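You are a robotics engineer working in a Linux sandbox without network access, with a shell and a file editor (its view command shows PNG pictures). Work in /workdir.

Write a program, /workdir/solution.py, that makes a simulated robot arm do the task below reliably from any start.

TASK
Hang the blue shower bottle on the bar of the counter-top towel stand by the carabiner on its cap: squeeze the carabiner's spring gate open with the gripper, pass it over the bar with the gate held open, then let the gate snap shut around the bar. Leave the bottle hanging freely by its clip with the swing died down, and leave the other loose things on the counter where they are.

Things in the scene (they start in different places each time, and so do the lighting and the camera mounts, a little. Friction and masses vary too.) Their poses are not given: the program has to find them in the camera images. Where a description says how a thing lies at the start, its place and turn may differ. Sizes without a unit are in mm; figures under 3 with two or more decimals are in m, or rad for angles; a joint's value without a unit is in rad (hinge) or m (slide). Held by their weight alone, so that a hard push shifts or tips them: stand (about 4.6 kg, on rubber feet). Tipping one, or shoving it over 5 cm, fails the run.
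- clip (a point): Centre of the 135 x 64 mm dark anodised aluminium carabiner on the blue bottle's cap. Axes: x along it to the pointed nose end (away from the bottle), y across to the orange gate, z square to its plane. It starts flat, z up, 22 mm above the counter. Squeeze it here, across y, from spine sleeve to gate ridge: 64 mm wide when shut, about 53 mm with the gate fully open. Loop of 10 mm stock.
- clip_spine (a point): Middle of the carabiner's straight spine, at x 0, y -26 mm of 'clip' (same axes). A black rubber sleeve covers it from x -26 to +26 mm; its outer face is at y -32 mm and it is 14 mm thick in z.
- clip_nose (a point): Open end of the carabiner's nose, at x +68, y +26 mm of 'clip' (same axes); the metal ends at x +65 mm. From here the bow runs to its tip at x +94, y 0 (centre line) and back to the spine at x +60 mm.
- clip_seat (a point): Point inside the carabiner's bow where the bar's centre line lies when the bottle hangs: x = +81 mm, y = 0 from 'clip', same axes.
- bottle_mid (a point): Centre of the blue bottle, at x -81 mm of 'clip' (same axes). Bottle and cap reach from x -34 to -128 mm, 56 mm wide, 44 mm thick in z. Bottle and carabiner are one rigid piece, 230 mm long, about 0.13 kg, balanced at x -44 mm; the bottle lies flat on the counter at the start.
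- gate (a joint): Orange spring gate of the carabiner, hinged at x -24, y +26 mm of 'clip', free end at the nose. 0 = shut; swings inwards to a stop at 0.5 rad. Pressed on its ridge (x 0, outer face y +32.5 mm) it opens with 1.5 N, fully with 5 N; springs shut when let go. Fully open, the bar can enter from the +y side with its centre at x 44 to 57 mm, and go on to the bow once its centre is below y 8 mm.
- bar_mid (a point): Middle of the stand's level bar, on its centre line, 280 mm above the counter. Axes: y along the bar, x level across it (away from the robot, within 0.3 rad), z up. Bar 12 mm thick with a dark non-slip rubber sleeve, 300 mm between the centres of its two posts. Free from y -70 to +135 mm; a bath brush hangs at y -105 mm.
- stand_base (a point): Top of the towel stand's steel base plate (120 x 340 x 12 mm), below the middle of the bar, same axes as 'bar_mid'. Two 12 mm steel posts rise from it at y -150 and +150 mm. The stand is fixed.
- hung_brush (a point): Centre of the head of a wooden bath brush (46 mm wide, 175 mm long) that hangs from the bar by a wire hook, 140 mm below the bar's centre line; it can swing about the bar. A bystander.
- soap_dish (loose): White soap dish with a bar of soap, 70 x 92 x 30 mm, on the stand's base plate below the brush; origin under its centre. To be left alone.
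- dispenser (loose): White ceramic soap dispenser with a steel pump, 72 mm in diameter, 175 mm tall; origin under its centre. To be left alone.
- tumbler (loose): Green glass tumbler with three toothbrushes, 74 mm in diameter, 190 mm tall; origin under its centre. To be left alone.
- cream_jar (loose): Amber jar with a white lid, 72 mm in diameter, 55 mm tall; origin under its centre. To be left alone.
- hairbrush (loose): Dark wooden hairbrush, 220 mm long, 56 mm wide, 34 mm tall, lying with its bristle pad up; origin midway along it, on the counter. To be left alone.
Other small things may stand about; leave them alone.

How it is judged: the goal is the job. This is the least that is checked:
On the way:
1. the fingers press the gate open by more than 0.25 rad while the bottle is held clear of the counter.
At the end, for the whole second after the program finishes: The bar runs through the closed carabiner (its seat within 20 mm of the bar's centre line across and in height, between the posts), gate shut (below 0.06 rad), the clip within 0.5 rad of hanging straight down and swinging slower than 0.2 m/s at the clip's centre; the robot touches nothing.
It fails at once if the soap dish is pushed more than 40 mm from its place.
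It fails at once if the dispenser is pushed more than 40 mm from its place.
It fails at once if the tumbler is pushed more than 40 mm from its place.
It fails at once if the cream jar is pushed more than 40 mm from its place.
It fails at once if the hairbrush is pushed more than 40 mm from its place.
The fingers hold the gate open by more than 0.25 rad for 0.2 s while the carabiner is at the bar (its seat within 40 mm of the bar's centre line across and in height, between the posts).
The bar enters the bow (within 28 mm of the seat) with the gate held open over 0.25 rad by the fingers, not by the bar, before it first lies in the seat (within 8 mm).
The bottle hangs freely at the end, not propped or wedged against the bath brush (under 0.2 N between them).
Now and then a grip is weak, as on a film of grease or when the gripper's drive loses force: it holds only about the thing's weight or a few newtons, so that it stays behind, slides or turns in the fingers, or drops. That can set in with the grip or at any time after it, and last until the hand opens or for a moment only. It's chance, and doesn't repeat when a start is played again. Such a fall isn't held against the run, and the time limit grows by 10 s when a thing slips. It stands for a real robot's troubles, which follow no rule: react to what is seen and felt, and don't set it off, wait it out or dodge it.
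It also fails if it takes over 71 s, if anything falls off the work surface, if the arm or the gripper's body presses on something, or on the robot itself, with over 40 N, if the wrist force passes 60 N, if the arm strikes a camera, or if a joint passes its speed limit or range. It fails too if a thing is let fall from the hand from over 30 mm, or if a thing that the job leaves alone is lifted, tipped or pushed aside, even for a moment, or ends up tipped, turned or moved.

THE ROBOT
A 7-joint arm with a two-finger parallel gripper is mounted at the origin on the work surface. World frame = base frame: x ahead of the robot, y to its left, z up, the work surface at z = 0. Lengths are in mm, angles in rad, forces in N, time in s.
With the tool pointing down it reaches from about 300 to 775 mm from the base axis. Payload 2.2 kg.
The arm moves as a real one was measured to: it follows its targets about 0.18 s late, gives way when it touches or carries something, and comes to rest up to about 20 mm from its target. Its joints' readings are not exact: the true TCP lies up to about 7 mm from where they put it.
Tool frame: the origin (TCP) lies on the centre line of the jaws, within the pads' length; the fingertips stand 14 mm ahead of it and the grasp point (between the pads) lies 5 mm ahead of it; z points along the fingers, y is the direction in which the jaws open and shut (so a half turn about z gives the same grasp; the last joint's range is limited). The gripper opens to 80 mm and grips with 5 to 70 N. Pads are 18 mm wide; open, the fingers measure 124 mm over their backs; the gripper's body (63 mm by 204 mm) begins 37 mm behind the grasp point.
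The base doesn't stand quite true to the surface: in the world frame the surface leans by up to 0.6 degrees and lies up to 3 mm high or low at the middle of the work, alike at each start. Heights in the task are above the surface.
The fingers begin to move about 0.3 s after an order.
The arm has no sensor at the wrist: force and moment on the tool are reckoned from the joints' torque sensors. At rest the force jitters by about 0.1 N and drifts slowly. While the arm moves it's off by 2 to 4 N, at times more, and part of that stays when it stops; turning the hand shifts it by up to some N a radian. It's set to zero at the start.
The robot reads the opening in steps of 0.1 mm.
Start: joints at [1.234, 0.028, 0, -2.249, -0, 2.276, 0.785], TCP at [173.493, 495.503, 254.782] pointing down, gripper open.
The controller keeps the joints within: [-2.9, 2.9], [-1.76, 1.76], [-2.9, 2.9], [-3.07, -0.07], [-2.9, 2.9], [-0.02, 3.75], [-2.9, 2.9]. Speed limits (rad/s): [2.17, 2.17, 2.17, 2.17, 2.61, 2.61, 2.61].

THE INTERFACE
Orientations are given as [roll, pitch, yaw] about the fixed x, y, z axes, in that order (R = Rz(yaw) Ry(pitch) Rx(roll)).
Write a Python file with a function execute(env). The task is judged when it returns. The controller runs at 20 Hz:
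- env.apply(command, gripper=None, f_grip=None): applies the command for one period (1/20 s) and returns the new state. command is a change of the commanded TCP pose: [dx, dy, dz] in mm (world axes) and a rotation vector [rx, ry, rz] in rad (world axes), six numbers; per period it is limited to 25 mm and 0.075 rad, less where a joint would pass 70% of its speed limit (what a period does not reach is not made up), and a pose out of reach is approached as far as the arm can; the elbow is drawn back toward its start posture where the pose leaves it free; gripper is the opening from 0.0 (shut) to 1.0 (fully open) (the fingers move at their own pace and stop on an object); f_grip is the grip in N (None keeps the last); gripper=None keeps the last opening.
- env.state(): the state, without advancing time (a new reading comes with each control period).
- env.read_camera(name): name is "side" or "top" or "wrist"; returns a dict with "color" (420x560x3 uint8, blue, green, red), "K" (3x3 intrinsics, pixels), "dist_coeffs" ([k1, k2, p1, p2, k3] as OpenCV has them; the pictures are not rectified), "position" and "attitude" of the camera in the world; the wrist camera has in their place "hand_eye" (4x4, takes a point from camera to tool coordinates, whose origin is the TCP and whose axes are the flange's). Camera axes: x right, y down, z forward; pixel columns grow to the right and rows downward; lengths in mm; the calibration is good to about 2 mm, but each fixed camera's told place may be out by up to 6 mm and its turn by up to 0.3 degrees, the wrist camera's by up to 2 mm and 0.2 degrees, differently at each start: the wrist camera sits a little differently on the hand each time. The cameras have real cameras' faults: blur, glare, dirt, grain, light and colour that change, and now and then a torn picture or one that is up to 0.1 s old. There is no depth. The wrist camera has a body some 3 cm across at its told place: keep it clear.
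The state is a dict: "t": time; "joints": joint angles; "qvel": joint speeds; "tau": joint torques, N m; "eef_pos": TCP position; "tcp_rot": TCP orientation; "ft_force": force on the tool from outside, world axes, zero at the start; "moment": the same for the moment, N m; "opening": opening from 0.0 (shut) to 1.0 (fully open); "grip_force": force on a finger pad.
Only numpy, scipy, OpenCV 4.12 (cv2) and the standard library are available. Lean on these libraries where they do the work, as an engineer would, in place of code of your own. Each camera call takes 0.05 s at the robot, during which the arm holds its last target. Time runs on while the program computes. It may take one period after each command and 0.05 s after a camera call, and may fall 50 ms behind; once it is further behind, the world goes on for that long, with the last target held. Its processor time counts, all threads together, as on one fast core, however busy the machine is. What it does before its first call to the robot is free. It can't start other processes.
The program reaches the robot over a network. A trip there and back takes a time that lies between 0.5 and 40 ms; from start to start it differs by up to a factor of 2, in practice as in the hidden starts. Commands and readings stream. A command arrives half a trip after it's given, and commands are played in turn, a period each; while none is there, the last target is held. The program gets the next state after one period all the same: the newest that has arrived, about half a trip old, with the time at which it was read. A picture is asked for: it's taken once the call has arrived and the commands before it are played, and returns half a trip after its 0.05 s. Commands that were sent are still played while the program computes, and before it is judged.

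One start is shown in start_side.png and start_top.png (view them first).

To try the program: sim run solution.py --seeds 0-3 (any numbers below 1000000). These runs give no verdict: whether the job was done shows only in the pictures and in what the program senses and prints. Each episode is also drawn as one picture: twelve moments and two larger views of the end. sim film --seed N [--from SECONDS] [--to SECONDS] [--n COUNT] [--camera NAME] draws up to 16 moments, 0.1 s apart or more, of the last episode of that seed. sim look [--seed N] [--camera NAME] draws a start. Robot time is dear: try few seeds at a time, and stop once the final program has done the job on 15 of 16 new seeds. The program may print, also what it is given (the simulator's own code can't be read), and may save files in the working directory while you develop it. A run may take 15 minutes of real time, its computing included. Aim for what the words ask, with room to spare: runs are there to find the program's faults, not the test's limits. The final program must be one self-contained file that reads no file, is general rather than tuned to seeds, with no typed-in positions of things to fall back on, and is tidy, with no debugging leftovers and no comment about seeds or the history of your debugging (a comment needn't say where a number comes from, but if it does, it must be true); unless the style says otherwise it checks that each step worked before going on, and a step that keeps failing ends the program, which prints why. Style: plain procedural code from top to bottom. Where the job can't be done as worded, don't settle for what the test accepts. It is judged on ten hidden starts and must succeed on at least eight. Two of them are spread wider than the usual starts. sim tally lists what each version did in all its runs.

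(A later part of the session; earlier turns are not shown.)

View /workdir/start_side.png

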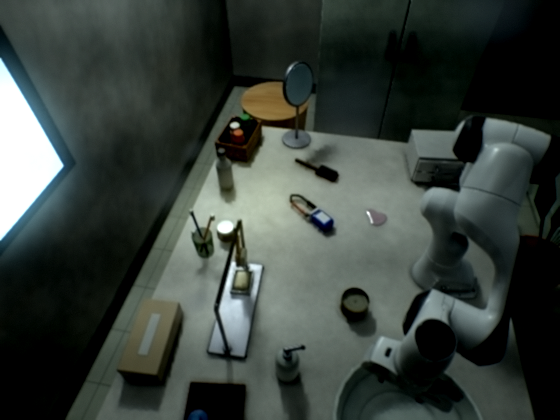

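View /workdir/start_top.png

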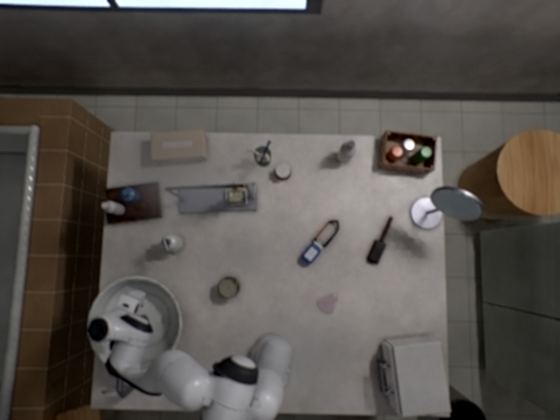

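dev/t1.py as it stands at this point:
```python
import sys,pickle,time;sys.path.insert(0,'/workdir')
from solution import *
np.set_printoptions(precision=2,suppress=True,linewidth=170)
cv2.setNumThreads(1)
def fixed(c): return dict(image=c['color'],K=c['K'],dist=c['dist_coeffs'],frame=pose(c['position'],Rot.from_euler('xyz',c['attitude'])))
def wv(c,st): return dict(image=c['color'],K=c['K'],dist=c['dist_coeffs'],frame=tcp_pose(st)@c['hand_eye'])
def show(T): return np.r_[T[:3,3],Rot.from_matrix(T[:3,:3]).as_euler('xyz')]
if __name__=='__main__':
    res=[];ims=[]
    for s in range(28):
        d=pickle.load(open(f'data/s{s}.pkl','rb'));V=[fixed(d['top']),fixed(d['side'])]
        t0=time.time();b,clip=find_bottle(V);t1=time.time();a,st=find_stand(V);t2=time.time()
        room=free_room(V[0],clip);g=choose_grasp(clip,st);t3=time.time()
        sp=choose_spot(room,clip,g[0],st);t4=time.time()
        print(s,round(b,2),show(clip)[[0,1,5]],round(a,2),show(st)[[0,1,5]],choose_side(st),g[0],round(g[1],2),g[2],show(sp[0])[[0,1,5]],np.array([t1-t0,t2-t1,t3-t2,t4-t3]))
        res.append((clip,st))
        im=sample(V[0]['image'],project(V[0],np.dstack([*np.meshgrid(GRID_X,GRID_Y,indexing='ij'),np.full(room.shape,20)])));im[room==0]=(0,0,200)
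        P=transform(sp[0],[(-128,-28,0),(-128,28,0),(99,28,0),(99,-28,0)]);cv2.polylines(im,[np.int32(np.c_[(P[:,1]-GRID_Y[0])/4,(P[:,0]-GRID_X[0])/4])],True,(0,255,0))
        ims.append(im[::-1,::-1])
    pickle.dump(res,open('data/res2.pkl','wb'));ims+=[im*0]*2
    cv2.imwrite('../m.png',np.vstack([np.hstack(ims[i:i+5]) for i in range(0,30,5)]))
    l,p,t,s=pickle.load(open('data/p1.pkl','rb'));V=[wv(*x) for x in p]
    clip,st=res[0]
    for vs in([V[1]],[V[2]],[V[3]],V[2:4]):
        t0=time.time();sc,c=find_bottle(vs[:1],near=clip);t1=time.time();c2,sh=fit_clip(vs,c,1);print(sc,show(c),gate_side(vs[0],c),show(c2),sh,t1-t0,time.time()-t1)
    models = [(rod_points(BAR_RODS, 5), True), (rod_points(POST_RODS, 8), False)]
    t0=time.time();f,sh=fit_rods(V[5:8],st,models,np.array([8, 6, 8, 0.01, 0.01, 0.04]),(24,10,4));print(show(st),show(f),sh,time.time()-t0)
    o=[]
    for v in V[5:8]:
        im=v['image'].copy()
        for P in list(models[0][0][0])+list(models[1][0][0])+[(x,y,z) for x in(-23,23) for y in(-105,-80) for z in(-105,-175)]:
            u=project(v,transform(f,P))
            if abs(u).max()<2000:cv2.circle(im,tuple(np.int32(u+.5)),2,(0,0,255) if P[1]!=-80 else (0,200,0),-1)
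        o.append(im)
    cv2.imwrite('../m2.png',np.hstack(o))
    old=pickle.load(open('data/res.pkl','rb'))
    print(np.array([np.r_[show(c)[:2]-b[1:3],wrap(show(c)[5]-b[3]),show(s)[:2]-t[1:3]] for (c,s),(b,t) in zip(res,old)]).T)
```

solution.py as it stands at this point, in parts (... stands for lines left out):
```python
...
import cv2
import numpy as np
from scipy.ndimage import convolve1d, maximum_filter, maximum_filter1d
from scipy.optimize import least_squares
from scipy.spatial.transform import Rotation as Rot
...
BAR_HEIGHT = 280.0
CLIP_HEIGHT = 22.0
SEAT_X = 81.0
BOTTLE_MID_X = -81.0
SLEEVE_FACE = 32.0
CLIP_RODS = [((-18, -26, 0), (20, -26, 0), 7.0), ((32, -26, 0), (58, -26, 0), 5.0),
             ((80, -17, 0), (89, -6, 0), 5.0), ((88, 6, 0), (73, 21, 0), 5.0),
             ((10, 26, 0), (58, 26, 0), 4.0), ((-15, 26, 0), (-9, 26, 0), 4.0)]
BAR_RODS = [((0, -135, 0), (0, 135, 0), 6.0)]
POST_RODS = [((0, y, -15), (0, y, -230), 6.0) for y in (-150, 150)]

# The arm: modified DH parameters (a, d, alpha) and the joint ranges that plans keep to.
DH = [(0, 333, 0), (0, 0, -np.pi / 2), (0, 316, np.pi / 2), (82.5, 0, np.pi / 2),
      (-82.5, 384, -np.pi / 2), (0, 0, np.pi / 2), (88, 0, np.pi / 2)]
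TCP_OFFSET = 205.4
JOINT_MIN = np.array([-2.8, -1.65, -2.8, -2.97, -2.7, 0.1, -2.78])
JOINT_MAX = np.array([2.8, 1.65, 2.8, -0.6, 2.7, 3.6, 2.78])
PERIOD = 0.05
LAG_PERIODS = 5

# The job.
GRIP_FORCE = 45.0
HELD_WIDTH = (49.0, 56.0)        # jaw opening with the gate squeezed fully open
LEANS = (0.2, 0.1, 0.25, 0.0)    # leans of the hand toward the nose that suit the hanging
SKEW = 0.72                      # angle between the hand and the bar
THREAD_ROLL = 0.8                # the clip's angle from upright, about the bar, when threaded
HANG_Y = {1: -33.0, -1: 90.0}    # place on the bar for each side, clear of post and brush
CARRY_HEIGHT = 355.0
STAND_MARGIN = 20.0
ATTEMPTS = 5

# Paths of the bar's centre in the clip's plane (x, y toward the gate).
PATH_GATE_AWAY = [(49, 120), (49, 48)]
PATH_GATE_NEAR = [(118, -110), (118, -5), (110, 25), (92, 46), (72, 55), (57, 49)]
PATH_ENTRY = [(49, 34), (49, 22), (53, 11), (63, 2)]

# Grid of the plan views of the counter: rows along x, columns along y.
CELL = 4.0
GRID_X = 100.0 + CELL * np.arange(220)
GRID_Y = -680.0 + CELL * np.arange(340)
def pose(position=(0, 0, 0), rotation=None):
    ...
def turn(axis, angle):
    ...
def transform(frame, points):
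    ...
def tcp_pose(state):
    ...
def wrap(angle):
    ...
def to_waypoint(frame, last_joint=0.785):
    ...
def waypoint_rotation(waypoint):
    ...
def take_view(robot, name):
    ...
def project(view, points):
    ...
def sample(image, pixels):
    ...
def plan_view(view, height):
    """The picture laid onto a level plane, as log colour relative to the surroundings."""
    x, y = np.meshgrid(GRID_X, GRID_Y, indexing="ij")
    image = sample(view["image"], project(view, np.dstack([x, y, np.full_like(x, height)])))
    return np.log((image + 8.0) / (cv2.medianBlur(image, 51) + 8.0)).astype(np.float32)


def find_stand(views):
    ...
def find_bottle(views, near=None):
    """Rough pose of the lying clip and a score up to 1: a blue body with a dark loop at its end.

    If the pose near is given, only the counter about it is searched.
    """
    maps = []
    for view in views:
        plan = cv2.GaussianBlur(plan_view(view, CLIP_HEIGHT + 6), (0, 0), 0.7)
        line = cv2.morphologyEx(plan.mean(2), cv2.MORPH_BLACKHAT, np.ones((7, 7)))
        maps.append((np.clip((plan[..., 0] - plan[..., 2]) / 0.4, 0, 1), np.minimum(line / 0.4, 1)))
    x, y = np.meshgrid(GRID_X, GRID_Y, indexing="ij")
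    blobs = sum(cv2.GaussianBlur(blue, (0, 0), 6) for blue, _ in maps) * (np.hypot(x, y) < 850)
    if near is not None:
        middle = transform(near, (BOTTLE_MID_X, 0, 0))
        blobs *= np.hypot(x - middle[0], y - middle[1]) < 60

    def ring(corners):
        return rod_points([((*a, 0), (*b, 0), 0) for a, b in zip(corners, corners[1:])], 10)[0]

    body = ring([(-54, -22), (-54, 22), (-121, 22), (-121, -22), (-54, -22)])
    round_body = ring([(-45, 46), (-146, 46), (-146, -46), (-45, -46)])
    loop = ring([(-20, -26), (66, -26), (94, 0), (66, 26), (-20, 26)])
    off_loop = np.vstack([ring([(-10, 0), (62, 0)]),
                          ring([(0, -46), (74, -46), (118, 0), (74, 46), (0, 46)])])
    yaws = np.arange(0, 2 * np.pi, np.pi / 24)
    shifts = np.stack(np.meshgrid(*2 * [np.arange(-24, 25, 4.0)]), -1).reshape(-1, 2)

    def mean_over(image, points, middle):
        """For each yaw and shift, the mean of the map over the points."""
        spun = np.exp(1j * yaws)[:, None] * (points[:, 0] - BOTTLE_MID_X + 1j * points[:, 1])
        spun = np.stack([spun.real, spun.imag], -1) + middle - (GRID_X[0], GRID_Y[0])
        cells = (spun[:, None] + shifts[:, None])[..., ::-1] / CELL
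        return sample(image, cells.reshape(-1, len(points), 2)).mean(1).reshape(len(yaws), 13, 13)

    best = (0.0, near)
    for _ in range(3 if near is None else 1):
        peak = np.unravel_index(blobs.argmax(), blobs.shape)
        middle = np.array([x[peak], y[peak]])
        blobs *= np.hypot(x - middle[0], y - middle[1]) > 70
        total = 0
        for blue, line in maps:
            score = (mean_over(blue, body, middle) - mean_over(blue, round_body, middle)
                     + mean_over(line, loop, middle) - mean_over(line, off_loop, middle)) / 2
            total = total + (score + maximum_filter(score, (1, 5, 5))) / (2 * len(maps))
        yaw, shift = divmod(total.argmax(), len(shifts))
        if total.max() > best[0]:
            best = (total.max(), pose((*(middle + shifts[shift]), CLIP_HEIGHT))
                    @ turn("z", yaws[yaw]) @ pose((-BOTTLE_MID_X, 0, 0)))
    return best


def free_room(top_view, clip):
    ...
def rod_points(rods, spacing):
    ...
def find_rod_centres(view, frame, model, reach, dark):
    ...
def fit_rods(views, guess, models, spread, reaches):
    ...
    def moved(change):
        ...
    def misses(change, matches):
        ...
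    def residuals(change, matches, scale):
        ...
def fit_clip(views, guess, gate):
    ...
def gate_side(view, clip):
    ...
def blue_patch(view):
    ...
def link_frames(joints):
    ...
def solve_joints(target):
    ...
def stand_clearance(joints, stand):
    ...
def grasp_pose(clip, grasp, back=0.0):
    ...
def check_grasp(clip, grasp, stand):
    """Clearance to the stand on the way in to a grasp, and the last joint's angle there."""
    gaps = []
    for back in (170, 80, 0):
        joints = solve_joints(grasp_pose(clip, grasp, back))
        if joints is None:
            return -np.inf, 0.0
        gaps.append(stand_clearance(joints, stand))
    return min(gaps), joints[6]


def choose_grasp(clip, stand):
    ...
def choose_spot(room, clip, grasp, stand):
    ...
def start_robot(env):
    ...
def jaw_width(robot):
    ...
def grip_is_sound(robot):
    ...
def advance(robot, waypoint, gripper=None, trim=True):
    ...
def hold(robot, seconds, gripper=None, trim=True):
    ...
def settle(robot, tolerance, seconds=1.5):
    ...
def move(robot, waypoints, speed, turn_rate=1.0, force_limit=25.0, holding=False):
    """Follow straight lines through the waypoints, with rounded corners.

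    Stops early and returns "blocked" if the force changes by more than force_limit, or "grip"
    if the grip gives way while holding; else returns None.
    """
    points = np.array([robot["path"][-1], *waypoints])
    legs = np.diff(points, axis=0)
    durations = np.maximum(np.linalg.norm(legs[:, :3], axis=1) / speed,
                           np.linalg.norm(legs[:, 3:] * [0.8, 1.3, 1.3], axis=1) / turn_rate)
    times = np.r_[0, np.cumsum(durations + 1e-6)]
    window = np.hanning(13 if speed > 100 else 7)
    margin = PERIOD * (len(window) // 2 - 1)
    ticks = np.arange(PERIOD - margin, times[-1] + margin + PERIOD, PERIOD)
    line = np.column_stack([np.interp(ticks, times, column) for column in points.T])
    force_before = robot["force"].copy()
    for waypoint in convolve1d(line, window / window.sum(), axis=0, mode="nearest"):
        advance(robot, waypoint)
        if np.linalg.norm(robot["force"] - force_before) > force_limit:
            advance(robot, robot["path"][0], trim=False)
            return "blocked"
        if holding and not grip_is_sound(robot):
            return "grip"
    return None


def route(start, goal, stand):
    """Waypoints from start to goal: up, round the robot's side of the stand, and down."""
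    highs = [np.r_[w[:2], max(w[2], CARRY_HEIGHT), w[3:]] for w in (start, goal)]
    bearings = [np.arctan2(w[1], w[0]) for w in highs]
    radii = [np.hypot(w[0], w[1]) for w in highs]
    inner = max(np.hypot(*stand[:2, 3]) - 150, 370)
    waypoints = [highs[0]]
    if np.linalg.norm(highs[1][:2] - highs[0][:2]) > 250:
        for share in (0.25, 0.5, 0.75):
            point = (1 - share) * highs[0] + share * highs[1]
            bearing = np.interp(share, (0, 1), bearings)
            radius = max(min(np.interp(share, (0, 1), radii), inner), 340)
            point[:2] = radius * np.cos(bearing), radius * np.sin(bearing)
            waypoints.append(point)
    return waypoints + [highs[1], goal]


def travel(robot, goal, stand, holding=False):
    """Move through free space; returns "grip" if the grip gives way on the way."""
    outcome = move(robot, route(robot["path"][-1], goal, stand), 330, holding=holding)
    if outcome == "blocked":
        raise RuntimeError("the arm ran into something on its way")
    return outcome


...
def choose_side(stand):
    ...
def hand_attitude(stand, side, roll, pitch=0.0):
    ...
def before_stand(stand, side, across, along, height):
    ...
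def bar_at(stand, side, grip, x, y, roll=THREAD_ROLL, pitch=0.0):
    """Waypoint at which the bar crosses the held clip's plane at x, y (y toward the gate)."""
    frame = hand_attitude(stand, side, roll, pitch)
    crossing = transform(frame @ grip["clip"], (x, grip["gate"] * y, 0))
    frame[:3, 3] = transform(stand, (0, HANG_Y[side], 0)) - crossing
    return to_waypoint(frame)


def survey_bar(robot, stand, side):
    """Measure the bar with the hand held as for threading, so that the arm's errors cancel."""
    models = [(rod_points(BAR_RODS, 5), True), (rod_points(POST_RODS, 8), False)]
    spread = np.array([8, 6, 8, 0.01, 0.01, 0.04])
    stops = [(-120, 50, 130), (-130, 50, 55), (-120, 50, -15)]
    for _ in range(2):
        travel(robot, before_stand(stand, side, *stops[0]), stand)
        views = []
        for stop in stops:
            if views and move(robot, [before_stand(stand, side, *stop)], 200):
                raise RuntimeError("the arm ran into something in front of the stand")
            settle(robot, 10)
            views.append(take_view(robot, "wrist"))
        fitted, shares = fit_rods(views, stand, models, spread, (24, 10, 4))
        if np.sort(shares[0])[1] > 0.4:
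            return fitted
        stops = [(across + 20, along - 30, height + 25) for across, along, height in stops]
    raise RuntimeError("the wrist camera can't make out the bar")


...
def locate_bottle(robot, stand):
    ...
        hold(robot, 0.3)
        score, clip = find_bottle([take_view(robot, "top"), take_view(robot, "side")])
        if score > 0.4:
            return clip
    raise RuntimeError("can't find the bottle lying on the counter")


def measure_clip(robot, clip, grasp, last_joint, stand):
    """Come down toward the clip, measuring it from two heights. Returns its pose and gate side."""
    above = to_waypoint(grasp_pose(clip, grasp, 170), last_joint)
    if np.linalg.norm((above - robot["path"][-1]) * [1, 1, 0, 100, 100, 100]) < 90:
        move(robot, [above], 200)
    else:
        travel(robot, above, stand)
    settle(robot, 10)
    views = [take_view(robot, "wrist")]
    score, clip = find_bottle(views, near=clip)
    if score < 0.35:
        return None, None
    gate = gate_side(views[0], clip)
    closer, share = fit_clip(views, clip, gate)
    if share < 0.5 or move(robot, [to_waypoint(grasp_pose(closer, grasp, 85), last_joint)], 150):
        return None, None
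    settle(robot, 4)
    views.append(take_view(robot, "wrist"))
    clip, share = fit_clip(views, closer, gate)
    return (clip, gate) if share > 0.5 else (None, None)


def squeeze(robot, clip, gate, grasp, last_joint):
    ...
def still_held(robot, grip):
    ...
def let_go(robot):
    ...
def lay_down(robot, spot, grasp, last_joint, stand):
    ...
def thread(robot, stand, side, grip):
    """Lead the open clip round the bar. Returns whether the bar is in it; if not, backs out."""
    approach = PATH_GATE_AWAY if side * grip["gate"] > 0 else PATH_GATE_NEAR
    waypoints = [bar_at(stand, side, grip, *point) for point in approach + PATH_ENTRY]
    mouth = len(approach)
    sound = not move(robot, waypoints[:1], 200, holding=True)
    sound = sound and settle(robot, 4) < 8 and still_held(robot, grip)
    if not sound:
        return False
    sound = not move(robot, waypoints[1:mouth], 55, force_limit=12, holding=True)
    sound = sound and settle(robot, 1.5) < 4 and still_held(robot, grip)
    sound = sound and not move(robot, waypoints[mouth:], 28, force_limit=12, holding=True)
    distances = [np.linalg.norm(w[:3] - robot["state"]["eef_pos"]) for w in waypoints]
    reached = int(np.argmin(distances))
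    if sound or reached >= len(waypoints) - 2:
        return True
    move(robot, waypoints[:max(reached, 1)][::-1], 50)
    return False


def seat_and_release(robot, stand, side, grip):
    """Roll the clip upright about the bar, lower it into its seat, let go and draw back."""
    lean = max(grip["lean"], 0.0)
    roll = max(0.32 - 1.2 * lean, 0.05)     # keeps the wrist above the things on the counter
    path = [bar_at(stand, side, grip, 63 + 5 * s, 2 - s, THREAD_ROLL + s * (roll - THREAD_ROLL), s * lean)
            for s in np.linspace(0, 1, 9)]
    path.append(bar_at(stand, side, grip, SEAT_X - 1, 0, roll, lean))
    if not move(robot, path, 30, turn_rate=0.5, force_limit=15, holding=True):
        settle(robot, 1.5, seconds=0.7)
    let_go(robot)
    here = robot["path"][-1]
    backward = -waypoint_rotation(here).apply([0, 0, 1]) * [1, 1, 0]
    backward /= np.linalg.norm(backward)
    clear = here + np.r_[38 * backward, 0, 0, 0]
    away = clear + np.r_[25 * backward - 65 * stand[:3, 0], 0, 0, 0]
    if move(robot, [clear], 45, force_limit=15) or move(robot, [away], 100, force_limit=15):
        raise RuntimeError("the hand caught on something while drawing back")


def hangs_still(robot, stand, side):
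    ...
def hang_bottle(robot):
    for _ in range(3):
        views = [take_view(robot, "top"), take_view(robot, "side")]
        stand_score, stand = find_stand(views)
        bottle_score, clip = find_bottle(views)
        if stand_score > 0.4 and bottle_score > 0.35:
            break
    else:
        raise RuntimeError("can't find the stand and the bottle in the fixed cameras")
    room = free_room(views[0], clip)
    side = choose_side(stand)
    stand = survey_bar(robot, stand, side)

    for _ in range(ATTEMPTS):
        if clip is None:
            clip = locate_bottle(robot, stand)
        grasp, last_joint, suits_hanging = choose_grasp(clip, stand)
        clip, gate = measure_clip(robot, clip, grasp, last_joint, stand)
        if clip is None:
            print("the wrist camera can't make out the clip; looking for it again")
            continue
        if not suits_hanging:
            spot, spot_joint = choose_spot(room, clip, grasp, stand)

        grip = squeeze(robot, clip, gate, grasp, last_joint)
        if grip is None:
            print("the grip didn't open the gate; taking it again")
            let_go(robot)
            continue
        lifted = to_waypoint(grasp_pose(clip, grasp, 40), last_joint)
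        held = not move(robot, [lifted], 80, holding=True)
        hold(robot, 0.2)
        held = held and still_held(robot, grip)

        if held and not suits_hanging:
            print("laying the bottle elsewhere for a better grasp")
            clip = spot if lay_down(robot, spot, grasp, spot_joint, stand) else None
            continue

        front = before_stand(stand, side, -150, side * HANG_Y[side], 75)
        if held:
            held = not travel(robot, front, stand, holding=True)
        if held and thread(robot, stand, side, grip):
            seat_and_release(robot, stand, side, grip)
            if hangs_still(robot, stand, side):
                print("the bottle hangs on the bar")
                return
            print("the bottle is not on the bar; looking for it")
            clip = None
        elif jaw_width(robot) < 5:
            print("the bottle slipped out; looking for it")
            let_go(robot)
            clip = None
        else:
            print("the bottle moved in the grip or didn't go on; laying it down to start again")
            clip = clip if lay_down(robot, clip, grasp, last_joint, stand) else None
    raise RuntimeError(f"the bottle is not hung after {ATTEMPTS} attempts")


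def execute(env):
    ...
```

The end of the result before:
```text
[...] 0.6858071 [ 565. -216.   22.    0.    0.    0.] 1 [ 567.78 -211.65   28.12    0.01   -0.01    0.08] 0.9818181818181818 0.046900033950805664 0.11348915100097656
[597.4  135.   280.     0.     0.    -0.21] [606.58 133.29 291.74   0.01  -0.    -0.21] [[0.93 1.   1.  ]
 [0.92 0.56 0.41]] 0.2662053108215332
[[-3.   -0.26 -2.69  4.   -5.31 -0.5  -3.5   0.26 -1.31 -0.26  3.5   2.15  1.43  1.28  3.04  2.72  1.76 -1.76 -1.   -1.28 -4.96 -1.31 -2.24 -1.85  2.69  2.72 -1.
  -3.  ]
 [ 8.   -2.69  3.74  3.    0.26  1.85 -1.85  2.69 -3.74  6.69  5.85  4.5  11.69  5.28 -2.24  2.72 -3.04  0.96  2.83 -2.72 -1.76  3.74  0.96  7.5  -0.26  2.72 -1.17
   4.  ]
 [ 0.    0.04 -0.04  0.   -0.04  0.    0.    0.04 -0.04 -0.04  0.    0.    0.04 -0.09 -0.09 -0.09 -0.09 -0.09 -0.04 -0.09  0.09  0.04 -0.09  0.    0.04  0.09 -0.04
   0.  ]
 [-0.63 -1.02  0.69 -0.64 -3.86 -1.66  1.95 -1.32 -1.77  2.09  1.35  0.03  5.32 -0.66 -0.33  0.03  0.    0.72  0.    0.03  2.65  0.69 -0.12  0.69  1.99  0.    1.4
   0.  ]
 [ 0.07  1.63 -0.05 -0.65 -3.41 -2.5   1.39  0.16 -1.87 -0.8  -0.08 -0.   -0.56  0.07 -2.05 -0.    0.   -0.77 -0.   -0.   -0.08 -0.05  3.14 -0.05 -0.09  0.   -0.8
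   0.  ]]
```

```bash
cd /workdir; python3 - <<'E'
s=open('solution.py').read()
a=s.index('    x, y = np.meshgrid(GRID_X, GRID_Y, indexing="ij")\n    blobs');b=s.index('    def ring')
s=s[:a]+'''    yaws = np.arange(-np.pi, np.pi, np.pi / 24)
    if near is None:
        x, y = np.meshgrid(GRID_X, GRID_Y, indexing="ij")
        blobs = sum(cv2.GaussianBlur(blue, (0, 0), 6) for blue, _ in maps) * (np.hypot(x, y) < 850)
        middles = []
        for _ in range(3):
            middles.append(np.array([x.flat[blobs.argmax()], y.flat[blobs.argmax()]]))
            blobs *= np.hypot(x - middles[-1][0], y - middles[-1][1]) > 70
    else:
        middles = [transform(near, (BOTTLE_MID_X, 0, 0))[:2]]
        yaws = yaws[abs(yaws) < 0.7] + np.arctan2(near[1, 0], near[0, 0])

'''+s[b:]
s=s.replace("    yaws = np.arange(0, 2 * np.pi, np.pi / 24)\n","")
a=s.index('    for _ in range(3 if near');b=s.index('        total = 0\n        for blue, line')
s=s[:a]+'    for middle in middles:\n'+s[b:]
open('solution.py','w').write(s)
E
cd dev; cat > mock.py <<'E'
import sys,pickle;sys.path.insert(0,'/workdir')
import solution as S, geo, kin
from solution import *
np.set_printoptions(precision=2,suppress=True,linewidth=190)
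class Env:
    def __init__(s,kn):
        s.q=kin.Q0.copy();s.Q=[s.q]*4;s.t=0;s.w=80;s.log=[];s.kn=kn;s.lim=0;s.ph='';s.grip=None
    def state(s):
        T=kin.frames(s.Q[-4])[-1]
        return dict(t=s.t,joints=s.Q[-4],eef_pos=T[:3,3],tcp_rot=Rot.from_matrix(T[:3,:3]).as_euler('xyz'),ft_force=np.zeros(3),opening=s.w/80)
    def apply(s,c,gripper=None,f_grip=None):
        if gripper is not None: s.w=53 if gripper==0 else 80
        T=kin.frames(s.q)[-1];c=np.array(c)
        if np.linalg.norm(c[:3])>25 or np.linalg.norm(c[3:])>.075: s.lim+=100
        q=kin.step(s.q,T[:3,3]+c[:3],Rot.from_rotvec(c[3:]).as_matrix()@T[:3,:3],0,it=2)
        J=kin.jac(kin.frames(q));n=np.linalg.svd(J)[2][-1]
        q=q+n*(n@((kin.Q0-q)*s.kn[1]))*s.kn[0]
        r=(abs(q-s.q)/(.035*np.array([2.17]*4+[2.61]*3))).max()
        if r>1: q=s.q+(q-s.q)/r;s.lim+=1
        s.q=q;s.Q.append(q);s.t+=.05;s.log.append((q,s.w,s.ph,s.grip));return s.state()
def run(clip,st,gate=1,kn=(.015,np.array([1,1,1,1,1,1,0.]))):
    env=Env(kn);cur=[clip]
    S.take_view=lambda r,n:None
    S.find_stand=lambda v:(1,st);S.find_bottle=lambda v,near=None:(1,cur[0]);S.gate_side=lambda *a:gate
    S.fit_clip=lambda *a:(cur[0],1);S.fit_rods=lambda *a:(st,np.ones((2,3)));S.blue_patch=lambda v:np.ones((2,2));S.hangs_still=lambda *a:True
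    x,y=np.meshgrid(GRID_X,GRID_Y,indexing='ij');l=transform(np.linalg.inv(st),np.dstack([x,y,x]))
    S.free_room=lambda *a:np.hypot(np.maximum(abs(l[...,0])-70,0),np.maximum(abs(l[...,1])-180,0))
    for n in('survey_bar','measure_clip','squeeze','lay_down','thread','seat_and_release'):
        def w(*a,n=n):
            env.ph=n;r=ORIG[n](*a);env.ph='after_'+n
            if n=='lay_down':cur[0]=a[1];env.grip=None
            if n=='squeeze':env.grip=r
            return r
        setattr(S,n,w)
    S.print=lambda *a:None
    try:S.hang_bottle(S.start_robot(env))
    except RuntimeError as e: print('   ERR',e)
    P=transform(st,geo.stand(0,0,0)-[0,0,280]);base=np.array([(0,0,z) for z in range(0,340,30)],float)
    brush=transform(st,[(x,y,z) for x in(-28,-10,6) for y in(-128,-82) for z in range(-175,-100,10)]+[(0,-95,z) for z in range(-100,10,10)])
    m={k:(1e9,) for k in('bar','post','brush','base','clipbar','bottle')}
    for q,w,ph,g in env.log[::2]:
        for k,X,r in(('bar',P[:61],6),('post',P[61:],6),('brush',brush,0),('base',base,70)):
            d=geo.dist(q,X);kk=min(d,key=d.get);m[k]=min(m[k],(int(d[kk]-r),kk,ph[:9]))
        if g and w<60:
            T=kin.frames(q)[-1]@g['clip'];X=geo.loc(T,transform(st,[(0,y,0) for y in range(-150,150,2)]))*[1,gate,1]
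            R=[((-26,-26),(60,-26),5),((60,-26),(76,-22),5),((76,-22),(94,0),5),((94,0),(68,26),5),((-24,26),(52,-15.5),4)]
            if ph!='seat_and_release':m['clipbar']=min(m['clipbar'],(round(float(min(geo.cap(X,(*a,0),(*b,0),r+6).min() for a,b,r in R)),1),ph[:9]))
            m['bottle']=min(m['bottle'],(int(geo.box(geo.loc(T,np.vstack([brush,P])),(-128,-28,-22),(-34,28,22)).min()),ph[:9]))
    Q=np.array([l[0] for l in env.log])
    print(round(env.t,1),'lim',env.lim,'side',S.choose_side(st),'q4',Q[:,3].min().round(2),'q5',abs(Q[:,4]).max().round(2),'q6',Q[:,5].max().round(2),'q7',abs(Q[:,6]).max().round(2),*[k+':'+','.join(map(str,v)) for k,v in m.items()])
ORIG={n:getattr(S,n) for n in('survey_bar','measure_clip','squeeze','lay_down','thread','seat_and_release')}
if __name__=='__main__':
    R=pickle.load(open('data/res2.pkl','rb'));k=int(sys.argv[1]);gate=int(sys.argv[2])
    for i in range(k*7,k*7+7): print(i,end=' ');run(*R[i],gate)
E
for k in 0 1 2 3; do OMP_NUM_THREADS=1 python3 mock.py $k 1 > o$k.txt 2>&1 & done; wait; cat o[0-3].txt
```

```text
0 32.5 lim 4 side 1 q4 -2.39 q5 1.26 q6 2.33 q7 2.9 bar:10,hand,thread post:14,l5,after_squ brush:22,fing,seat_and_ base:200,l5,thread clipbar:5.2,thread bottle:9,seat_and_
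1 38.2 lim 0 side -1 q4 -2.92 q5 0.65 q6 2.63 q7 2.53 bar:8,l7,thread post:31,fing,seat_and_ brush:0,hand,thread base:64,hand,thread clipbar:6.6,thread bottle:0,after_squ
2 32.9 lim 5 side 1 q4 -2.39 q5 1.23 q6 2.28 q7 2.03 bar:10,hand,thread post:19,hand,seat_and_ brush:22,fing,seat_and_ base:201,l5,thread clipbar:5.2,thread bottle:9,seat_and_
3 40.3 lim 0 side -1 q4 -2.73 q5 1.62 q6 2.76 q7 2.64 bar:8,l7,thread post:31,fing,seat_and_ brush:0,hand,thread base:163,l5,thread clipbar:6.6,thread bottle:6,after_squ
4 35.1 lim 0 side 1 q4 -2.39 q5 1.13 q6 2.93 q7 1.48 bar:10,hand,thread post:19,hand,seat_and_ brush:22,fing,seat_and_ base:217,l5,after_squ clipbar:5.2,thread bottle:0,after_squ
5 33.1 lim 3 side 1 q4 -2.55 q5 1.19 q6 2.7 q7 1.42 bar:10,hand,thread post:19,hand,seat_and_ brush:22,fing,seat_and_ base:187,l5,measure_c clipbar:5.2,thread bottle:9,seat_and_
6 61.1 lim 0 side -1 q4 -2.99 q5 1.57 q6 2.58 q7 2.65 bar:8,l7,thread post:31,fing,seat_and_ brush:0,hand,thread base:109,l5,thread clipbar:6.6,thread bottle:0,after_squ
7 41.0 lim 6000 side 1 q4 -3.05 q5 2.48 q6 2.31 q7 2.92 bar:-6,hand,thread post:19,hand,seat_and_ brush:22,fing,seat_and_ base:18,l5,thread clipbar:5.2,thread bottle:0,thread
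8 35.7 lim 0 side 1 q4 -2.61 q5 1.41 q6 2.98 q7 1.69 bar:10,hand,thread post:19,hand,seat_and_ brush:22,fing,seat_and_ base:156,l5,after_squ clipbar:5.2,thread bottle:9,seat_and_
9    ERR the bottle is not hung after 5 attempts
133.0 lim 3 side -1 q4 -3.07 q5 0.88 q6 2.65 q7 2.72 bar:34,fing,after_squ post:46,l5,lay_down brush:72,fing,survey_ba base:82,l5,lay_down clipbar:41.8,after_squ bottle:1,lay_down
10 33.3 lim 0 side 1 q4 -2.64 q5 1.39 q6 2.47 q7 0.83 bar:10,hand,thread post:19,hand,seat_and_ brush:22,fing,seat_and_ base:149,l5,after_squ clipbar:5.2,thread bottle:9,seat_and_
11 54.1 lim 0 side 1 q4 -2.53 q5 1.04 q6 2.89 q7 2.21 bar:10,hand,thread post:19,hand,seat_and_ brush:22,fing,seat_and_ base:185,l5,after_squ clipbar:5.2,thread bottle:0,after_squ
12 33.2 lim 7 side 1 q4 -2.38 q5 1.09 q6 2.38 q7 1.62 bar:10,hand,thread post:19,hand,seat_and_ brush:22,fing,seat_and_ base:226,l5,measure_c clipbar:5.2,thread bottle:9,seat_and_
13 58.0 lim 0 side -1 q4 -2.9 q5 1.56 q6 2.58 q7 2.65 bar:8,l7,thread post:31,fing,seat_and_ brush:0,hand,thread base:129,l5,thread clipbar:6.6,thread bottle:4,after_squ
14 39.6 lim 0 side -1 q4 -2.48 q5 1.5 q6 2.79 q7 2.34 bar:8,l7,thread post:31,fing,seat_and_ brush:0,hand,thread base:211,l5,thread clipbar:6.6,thread bottle:0,after_squ
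15 33.3 lim 0 side 1 q4 -2.64 q5 1.28 q6 2.68 q7 0.79 bar:10,hand,thread post:19,hand,seat_and_ brush:22,fing,seat_and_ base:153,l5,after_squ clipbar:5.2,thread bottle:9,seat_and_
16 38.2 lim 0 side -1 q4 -2.53 q5 1.29 q6 2.96 q7 2.83 bar:8,l7,thread post:31,fing,seat_and_ brush:0,hand,thread base:203,l5,after_squ clipbar:6.6,thread bottle:29,seat_and_
17 53.2 lim 0 side 1 q4 -2.77 q5 1.83 q6 2.69 q7 2.32 bar:10,hand,thread post:6,l5,after_squ brush:22,fing,seat_and_ base:105,l5,thread clipbar:5.2,thread bottle:9,seat_and_
18 61.5 lim 0 side -1 q4 -2.68 q5 1.78 q6 2.52 q7 2.67 bar:8,l7,thread post:31,fing,seat_and_ brush:0,hand,thread base:174,l5,thread clipbar:6.6,thread bottle:23,after_squ
19 38.4 lim 0 side -1 q4 -2.85 q5 0.69 q6 2.89 q7 2.9 bar:8,l7,thread post:31,fing,seat_and_ brush:0,hand,thread base:139,l5,thread clipbar:6.6,thread bottle:29,seat_and_
20 37.5 lim 0 side -1 q4 -2.85 q5 0.61 q6 2.6 q7 2.75 bar:10,hand,thread post:37,fing,seat_and_ brush:0,hand,seat_and_ base:139,l5,thread clipbar:7.0,thread bottle:37,seat_and_
21 33.4 lim 5 side 1 q4 -2.56 q5 1.15 q6 2.63 q7 0.79 bar:10,hand,thread post:19,hand,seat_and_ brush:22,fing,seat_and_ base:178,l5,measure_c clipbar:5.2,thread bottle:9,seat_and_
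22 37.9 lim 0 side -1 q4 -2.84 q5 0.79 q6 3.0 q7 2.57 bar:8,l7,thread post:31,fing,seat_and_ brush:0,hand,thread base:132,hand,thread clipbar:6.6,thread bottle:0,after_squ
23 32.3 lim 0 side 1 q4 -2.25 q5 1.17 q6 2.4 q7 2.66 bar:10,hand,thread post:19,hand,seat_and_ brush:22,fing,seat_and_ base:241,l5,thread clipbar:5.2,thread bottle:9,seat_and_
24 39.5 lim 1 side -1 q4 -2.76 q5 1.43 q6 2.96 q7 2.64 bar:8,l7,thread post:31,fing,seat_and_ brush:0,hand,thread base:156,l5,thread clipbar:6.6,thread bottle:0,after_squ
25 34.2 lim 6 side 1 q4 -2.77 q5 1.49 q6 2.4 q7 0.82 bar:10,hand,thread post:19,hand,seat_and_ brush:22,fing,seat_and_ base:108,l5,thread clipbar:5.2,thread bottle:9,seat_and_
26 54.6 lim 4 side 1 q4 -2.74 q5 1.69 q6 2.83 q7 2.33 bar:10,hand,thread post:19,hand,seat_and_ brush:22,fing,seat_and_ base:110,l5,thread clipbar:5.2,thread bottle:9,seat_and_
27 43.6 lim 5 side -1 q4 -2.54 q5 1.72 q6 2.5 q7 2.76 bar:8,l7,thread post:31,fing,seat_and_ brush:0,hand,thread base:201,l5,thread clipbar:6.6,thread bottle:13,after_squ
```

```bash
cd /workdir; python3 - <<'E'
s=open('solution.py').read()
def rep(a,b):
    global s
    assert a in s,a
    s=s.replace(a,b)
rep('''    frame[:3, 3] = transform(stand, (0, HANG_Y[side], 0)) - crossing
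''','''    aside = crossing - transform(frame @ grip["clip"], (x, 0, 0))
    frame[:3, 3] = transform(stand, (0, HANG_Y[side] + aside @ stand[:3, 1], 0)) - crossing
''')
rep("-1: 90.0}","-1: 97.0}")
rep("[(49, 120), (49, 48)]","[(49, 100), (49, 48)]")
rep("[(118, -110), (118, -5),","[(105, -75), (118, -35), (118, -5),")
a=s.index('def route');b=s.index('def travel')
s=s[:a]+'''def route(start, goal, stand):
    """Waypoints from start to goal: up, across on the robot's side of the stand, and down."""
    shares = np.linspace(0, 1, 11)
    across = start + shares[:, None] * (goal - start)
    bearing, radius = [np.interp(shares, (0, 1), ends) for ends in
                       (np.arctan2(across[[0, -1], 1], across[[0, -1], 0]), np.hypot(*across[[0, -1], :2].T))]
    inward = np.clip(radius - max(np.hypot(*stand[:2, 3]) - 130, 400), 0, radius * np.ptp(bearing) / 4)
    radius -= inward * np.sin(np.pi * shares)
    across[:, 0], across[:, 1] = radius * np.cos(bearing), radius * np.sin(bearing)
    across[:, 2] = np.interp(shares, (0, 1), np.maximum(across[[0, -1], 2], CARRY_HEIGHT))
    lift = np.zeros(len(shares))
    for i, waypoint in enumerate(across):
        outline = transform(np.linalg.inv(stand) @ pose(waypoint[:3], waypoint_rotation(waypoint)), OUTLINE)
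        over = (abs(outline[:, 0]) < 50) & (abs(outline[:, 1]) < 200)
        lift[i] = np.max(40 - outline[over, 2], initial=0)
    across[:, 2] += np.max(lift - 15 * abs(np.arange(11) - np.arange(11)[:, None]), axis=1)
    return [*across, goal]


'''+s[b:]
rep('''PERIOD = 0.05
''','''# Outer points of the gripper and of a held bottle, in the tool's frame.
OUTLINE = ([(x, y, -32) for x in (-32, 32) for y in (-103, -50, 50, 103)]
           + [(x, y, z) for x in (40, 85, 130) for y in (-35, 35) for z in (-20, 50)]
           + [(-100, 0, 10), (-50, 0, 10), (0, -60, 14), (0, 60, 14)])
PERIOD = 0.05
''')
rep("[0.8, 1.3, 1.3]","[0.75, 1.0, 1.0]")
rep("stand), 330, holding","stand), 380, holding")
rep("for back in (170, 80, 0):","for back in (300, 170, 100, 50, 0):")
rep('''        front = before_stand(stand, side, -150, side * HANG_Y[side], 75)
        if held:
            held = not travel(robot, front, stand, holding=True)
''','''        if held:
            raised = to_waypoint(grasp_pose(clip, grasp, 250), last_joint)
            held = not move(robot, [raised], 380, holding=True)
''')
rep("sound = not move(robot, waypoints[:1], 200, holding=True)","sound = not travel(robot, waypoints[0], stand, holding=True)")
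open('solution.py','w').write(s)
E
cd dev; cat >> mock.py <<'E'
E
python3 - <<'E'
s=open('mock.py').read()
s=s.replace("    Q=np.array([l[0]","    import itertools;print('     ',[(k[:7],round(len(list(g))/20,1)) for k,g in itertools.groupby(l[2] for l in env.log)]) if len(sys.argv)>3 else 0\n    Q=np.array([l[0]")
open('mock.py','w').write(s)
E
for k in 0 1 2 3; do OMP_NUM_THREADS=1 python3 mock.py $k 1 $([ $k = 0 ] && echo v) > o$k.txt 2>&1 & done; wait; cat o[0-3].txt
```

```text
0       [('survey_', 6.8), ('measure', 5.5), ('squeeze', 4.0), ('after_s', 2.0), ('thread', 6.3), ('seat_an', 5.4)]
29.9 lim 13 side 1 q4 -2.25 q5 1.25 q6 2.33 q7 2.9 bar:10,hand,thread post:14,l5,after_squ brush:22,fing,seat_and_ base:245,l5,seat_and_ clipbar:5.2,thread bottle:10,seat_and_
1       [('survey_', 8.2), ('measure', 6.3), ('squeeze', 4.0), ('after_s', 2.0), ('thread', 9.4), ('seat_an', 5.3)]
35.3 lim 0 side -1 q4 -2.7 q5 0.56 q6 2.63 q7 2.67 bar:8,l7,thread post:15,fing,thread brush:11,hand,seat_and_ base:134,hand,thread clipbar:6.6,thread bottle:23,seat_and_
2       [('survey_', 6.7), ('measure', 5.6), ('squeeze', 4.0), ('after_s', 2.0), ('thread', 6.5), ('seat_an', 5.4)]
30.2 lim 4 side 1 q4 -2.27 q5 1.23 q6 2.28 q7 2.01 bar:10,hand,thread post:19,hand,seat_and_ brush:22,fing,seat_and_ base:247,l5,measure_c clipbar:5.2,thread bottle:10,seat_and_
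3       [('survey_', 8.3), ('measure', 7.5), ('squeeze', 4.0), ('after_s', 2.0), ('thread', 10.6), ('seat_an', 5.3)]
37.7 lim 0 side -1 q4 -2.55 q5 1.63 q6 2.76 q7 2.66 bar:8,l7,thread post:15,fing,thread brush:11,hand,seat_and_ base:198,l5,survey_ba clipbar:6.6,thread bottle:23,seat_and_
4       [('survey_', 6.8), ('measure', 7.0), ('squeeze', 4.0), ('after_s', 2.0), ('thread', 8.0), ('seat_an', 5.4)]
33.2 lim 0 side 1 q4 -2.34 q5 1.12 q6 2.93 q7 1.54 bar:10,hand,thread post:19,hand,seat_and_ brush:22,fing,seat_and_ base:236,l5,after_squ clipbar:5.2,thread bottle:10,seat_and_
5       [('survey_', 6.7), ('measure', 5.9), ('squeeze', 4.0), ('after_s', 2.0), ('thread', 6.8), ('seat_an', 5.4)]
30.8 lim 6 side 1 q4 -2.55 q5 1.19 q6 2.7 q7 1.42 bar:10,hand,thread post:19,hand,seat_and_ brush:22,fing,seat_and_ base:198,l5,measure_c clipbar:5.2,thread bottle:10,seat_and_
6       [('survey_', 8.3), ('measure', 7.2), ('squeeze', 4.0), ('after_s', 0.9), ('lay_dow', 7.7), ('measure', 6.7), ('squeeze', 4.0), ('after_s', 2.0), ('thread', 12.0), ('seat_an', 5.3)]
58.0 lim 0 side -1 q4 -2.78 q5 1.58 q6 2.58 q7 2.65 bar:8,l7,thread post:15,fing,thread brush:11,hand,seat_and_ base:154,l5,thread clipbar:6.6,thread bottle:23,seat_and_
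7 30.3 lim 0 side 1 q4 -3.0 q5 2.02 q6 2.31 q7 1.8 bar:10,hand,thread post:19,hand,seat_and_ brush:22,fing,seat_and_ base:27,l5,seat_and_ clipbar:5.2,thread bottle:10,seat_and_
8 33.7 lim 0 side 1 q4 -2.48 q5 1.41 q6 2.98 q7 1.78 bar:10,hand,thread post:18,hand,seat_and_ brush:22,fing,seat_and_ base:194,l5,thread clipbar:5.2,thread bottle:10,seat_and_
9 36.2 lim 0 side -1 q4 -2.88 q5 1.58 q6 2.65 q7 2.68 bar:11,hand,thread post:20,fing,thread brush:3,hand,seat_and_ base:133,l5,thread clipbar:6.9,thread bottle:32,seat_and_
10 30.8 lim 5 side 1 q4 -2.59 q5 1.39 q6 2.47 q7 0.83 bar:10,hand,thread post:19,hand,seat_and_ brush:22,fing,seat_and_ base:161,l5,thread clipbar:5.2,thread bottle:10,seat_and_
11 51.8 lim 0 side 1 q4 -2.39 q5 1.04 q6 2.89 q7 2.32 bar:10,hand,thread post:19,hand,seat_and_ brush:22,fing,seat_and_ base:224,l5,thread clipbar:5.2,thread bottle:10,seat_and_
12 31.0 lim 5 side 1 q4 -2.25 q5 1.1 q6 2.38 q7 1.62 bar:10,hand,thread post:19,hand,seat_and_ brush:22,fing,seat_and_ base:250,l5,survey_ba clipbar:5.2,thread bottle:10,seat_and_
13 54.9 lim 0 side -1 q4 -2.69 q5 1.57 q6 2.58 q7 2.65 bar:8,l7,thread post:15,fing,thread brush:11,hand,seat_and_ base:171,l5,survey_ba clipbar:6.5,thread bottle:23,seat_and_
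14 37.2 lim 0 side -1 q4 -2.36 q5 1.51 q6 2.79 q7 2.35 bar:8,l7,thread post:15,fing,thread brush:11,hand,seat_and_ base:234,l5,survey_ba clipbar:6.6,thread bottle:23,seat_and_
15 30.9 lim 0 side 1 q4 -2.51 q5 1.28 q6 2.68 q7 0.79 bar:10,hand,thread post:19,hand,seat_and_ brush:22,fing,seat_and_ base:183,l5,thread clipbar:5.2,thread bottle:10,seat_and_
16 35.7 lim 4 side -1 q4 -2.48 q5 1.29 q6 2.96 q7 2.81 bar:8,l7,thread post:15,fing,thread brush:11,hand,seat_and_ base:213,l5,thread clipbar:6.5,thread bottle:23,seat_and_
17 50.2 lim 2 side 1 q4 -2.69 q5 1.83 q6 2.69 q7 2.32 bar:10,hand,thread post:6,l5,after_squ brush:22,fing,seat_and_ base:117,l5,seat_and_ clipbar:5.2,thread bottle:10,seat_and_
18 58.3 lim 0 side -1 q4 -2.58 q5 1.79 q6 2.52 q7 2.65 bar:8,l7,thread post:15,fing,thread brush:11,hand,seat_and_ base:194,l5,survey_ba clipbar:6.5,thread bottle:23,seat_and_
19 35.3 lim 0 side -1 q4 -2.73 q5 0.62 q6 2.92 q7 2.9 bar:8,l7,thread post:15,fing,thread brush:10,hand,seat_and_ base:164,l5,thread clipbar:6.6,thread bottle:23,seat_and_
20 34.5 lim 0 side -1 q4 -2.66 q5 0.59 q6 2.59 q7 2.75 bar:11,hand,thread post:20,fing,thread brush:3,hand,seat_and_ base:178,l5,survey_ba clipbar:6.9,thread bottle:32,seat_and_
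21 31.4 lim 5 side 1 q4 -2.4 q5 1.14 q6 2.63 q7 0.78 bar:10,hand,thread post:19,hand,seat_and_ brush:22,fing,seat_and_ base:215,l5,thread clipbar:5.2,thread bottle:10,seat_and_
22 35.4 lim 0 side -1 q4 -2.64 q5 0.67 q6 3.0 q7 2.58 bar:8,l7,thread post:15,fing,thread brush:11,hand,seat_and_ base:183,l5,survey_ba clipbar:6.6,thread bottle:23,seat_and_
23 30.1 lim 0 side 1 q4 -2.25 q5 1.16 q6 2.4 q7 2.65 bar:10,hand,thread post:19,hand,seat_and_ brush:22,fing,seat_and_ base:250,l5,survey_ba clipbar:5.2,thread bottle:10,seat_and_
24 37.2 lim 0 side -1 q4 -2.63 q5 1.44 q6 2.96 q7 2.66 bar:8,l7,thread post:15,fing,thread brush:11,hand,seat_and_ base:183,l5,survey_ba clipbar:6.5,thread bottle:23,seat_and_
25 31.4 lim 8 side 1 q4 -2.65 q5 1.49 q6 2.4 q7 0.82 bar:10,hand,thread post:19,hand,seat_and_ brush:22,fing,seat_and_ base:145,l5,thread clipbar:5.2,thread bottle:10,seat_and_
26 51.7 lim 4 side 1 q4 -2.66 q5 1.69 q6 2.83 q7 2.4 bar:10,hand,thread post:18,hand,seat_and_ brush:22,fing,seat_and_ base:129,l5,seat_and_ clipbar:5.2,thread bottle:10,seat_and_
27 40.7 lim 2 side -1 q4 -2.45 q5 1.73 q6 2.5 q7 2.46 bar:8,l7,thread post:15,fing,thread brush:10,hand,seat_and_ base:217,l5,survey_ba clipbar:6.6,thread bottle:23,seat_and_
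```

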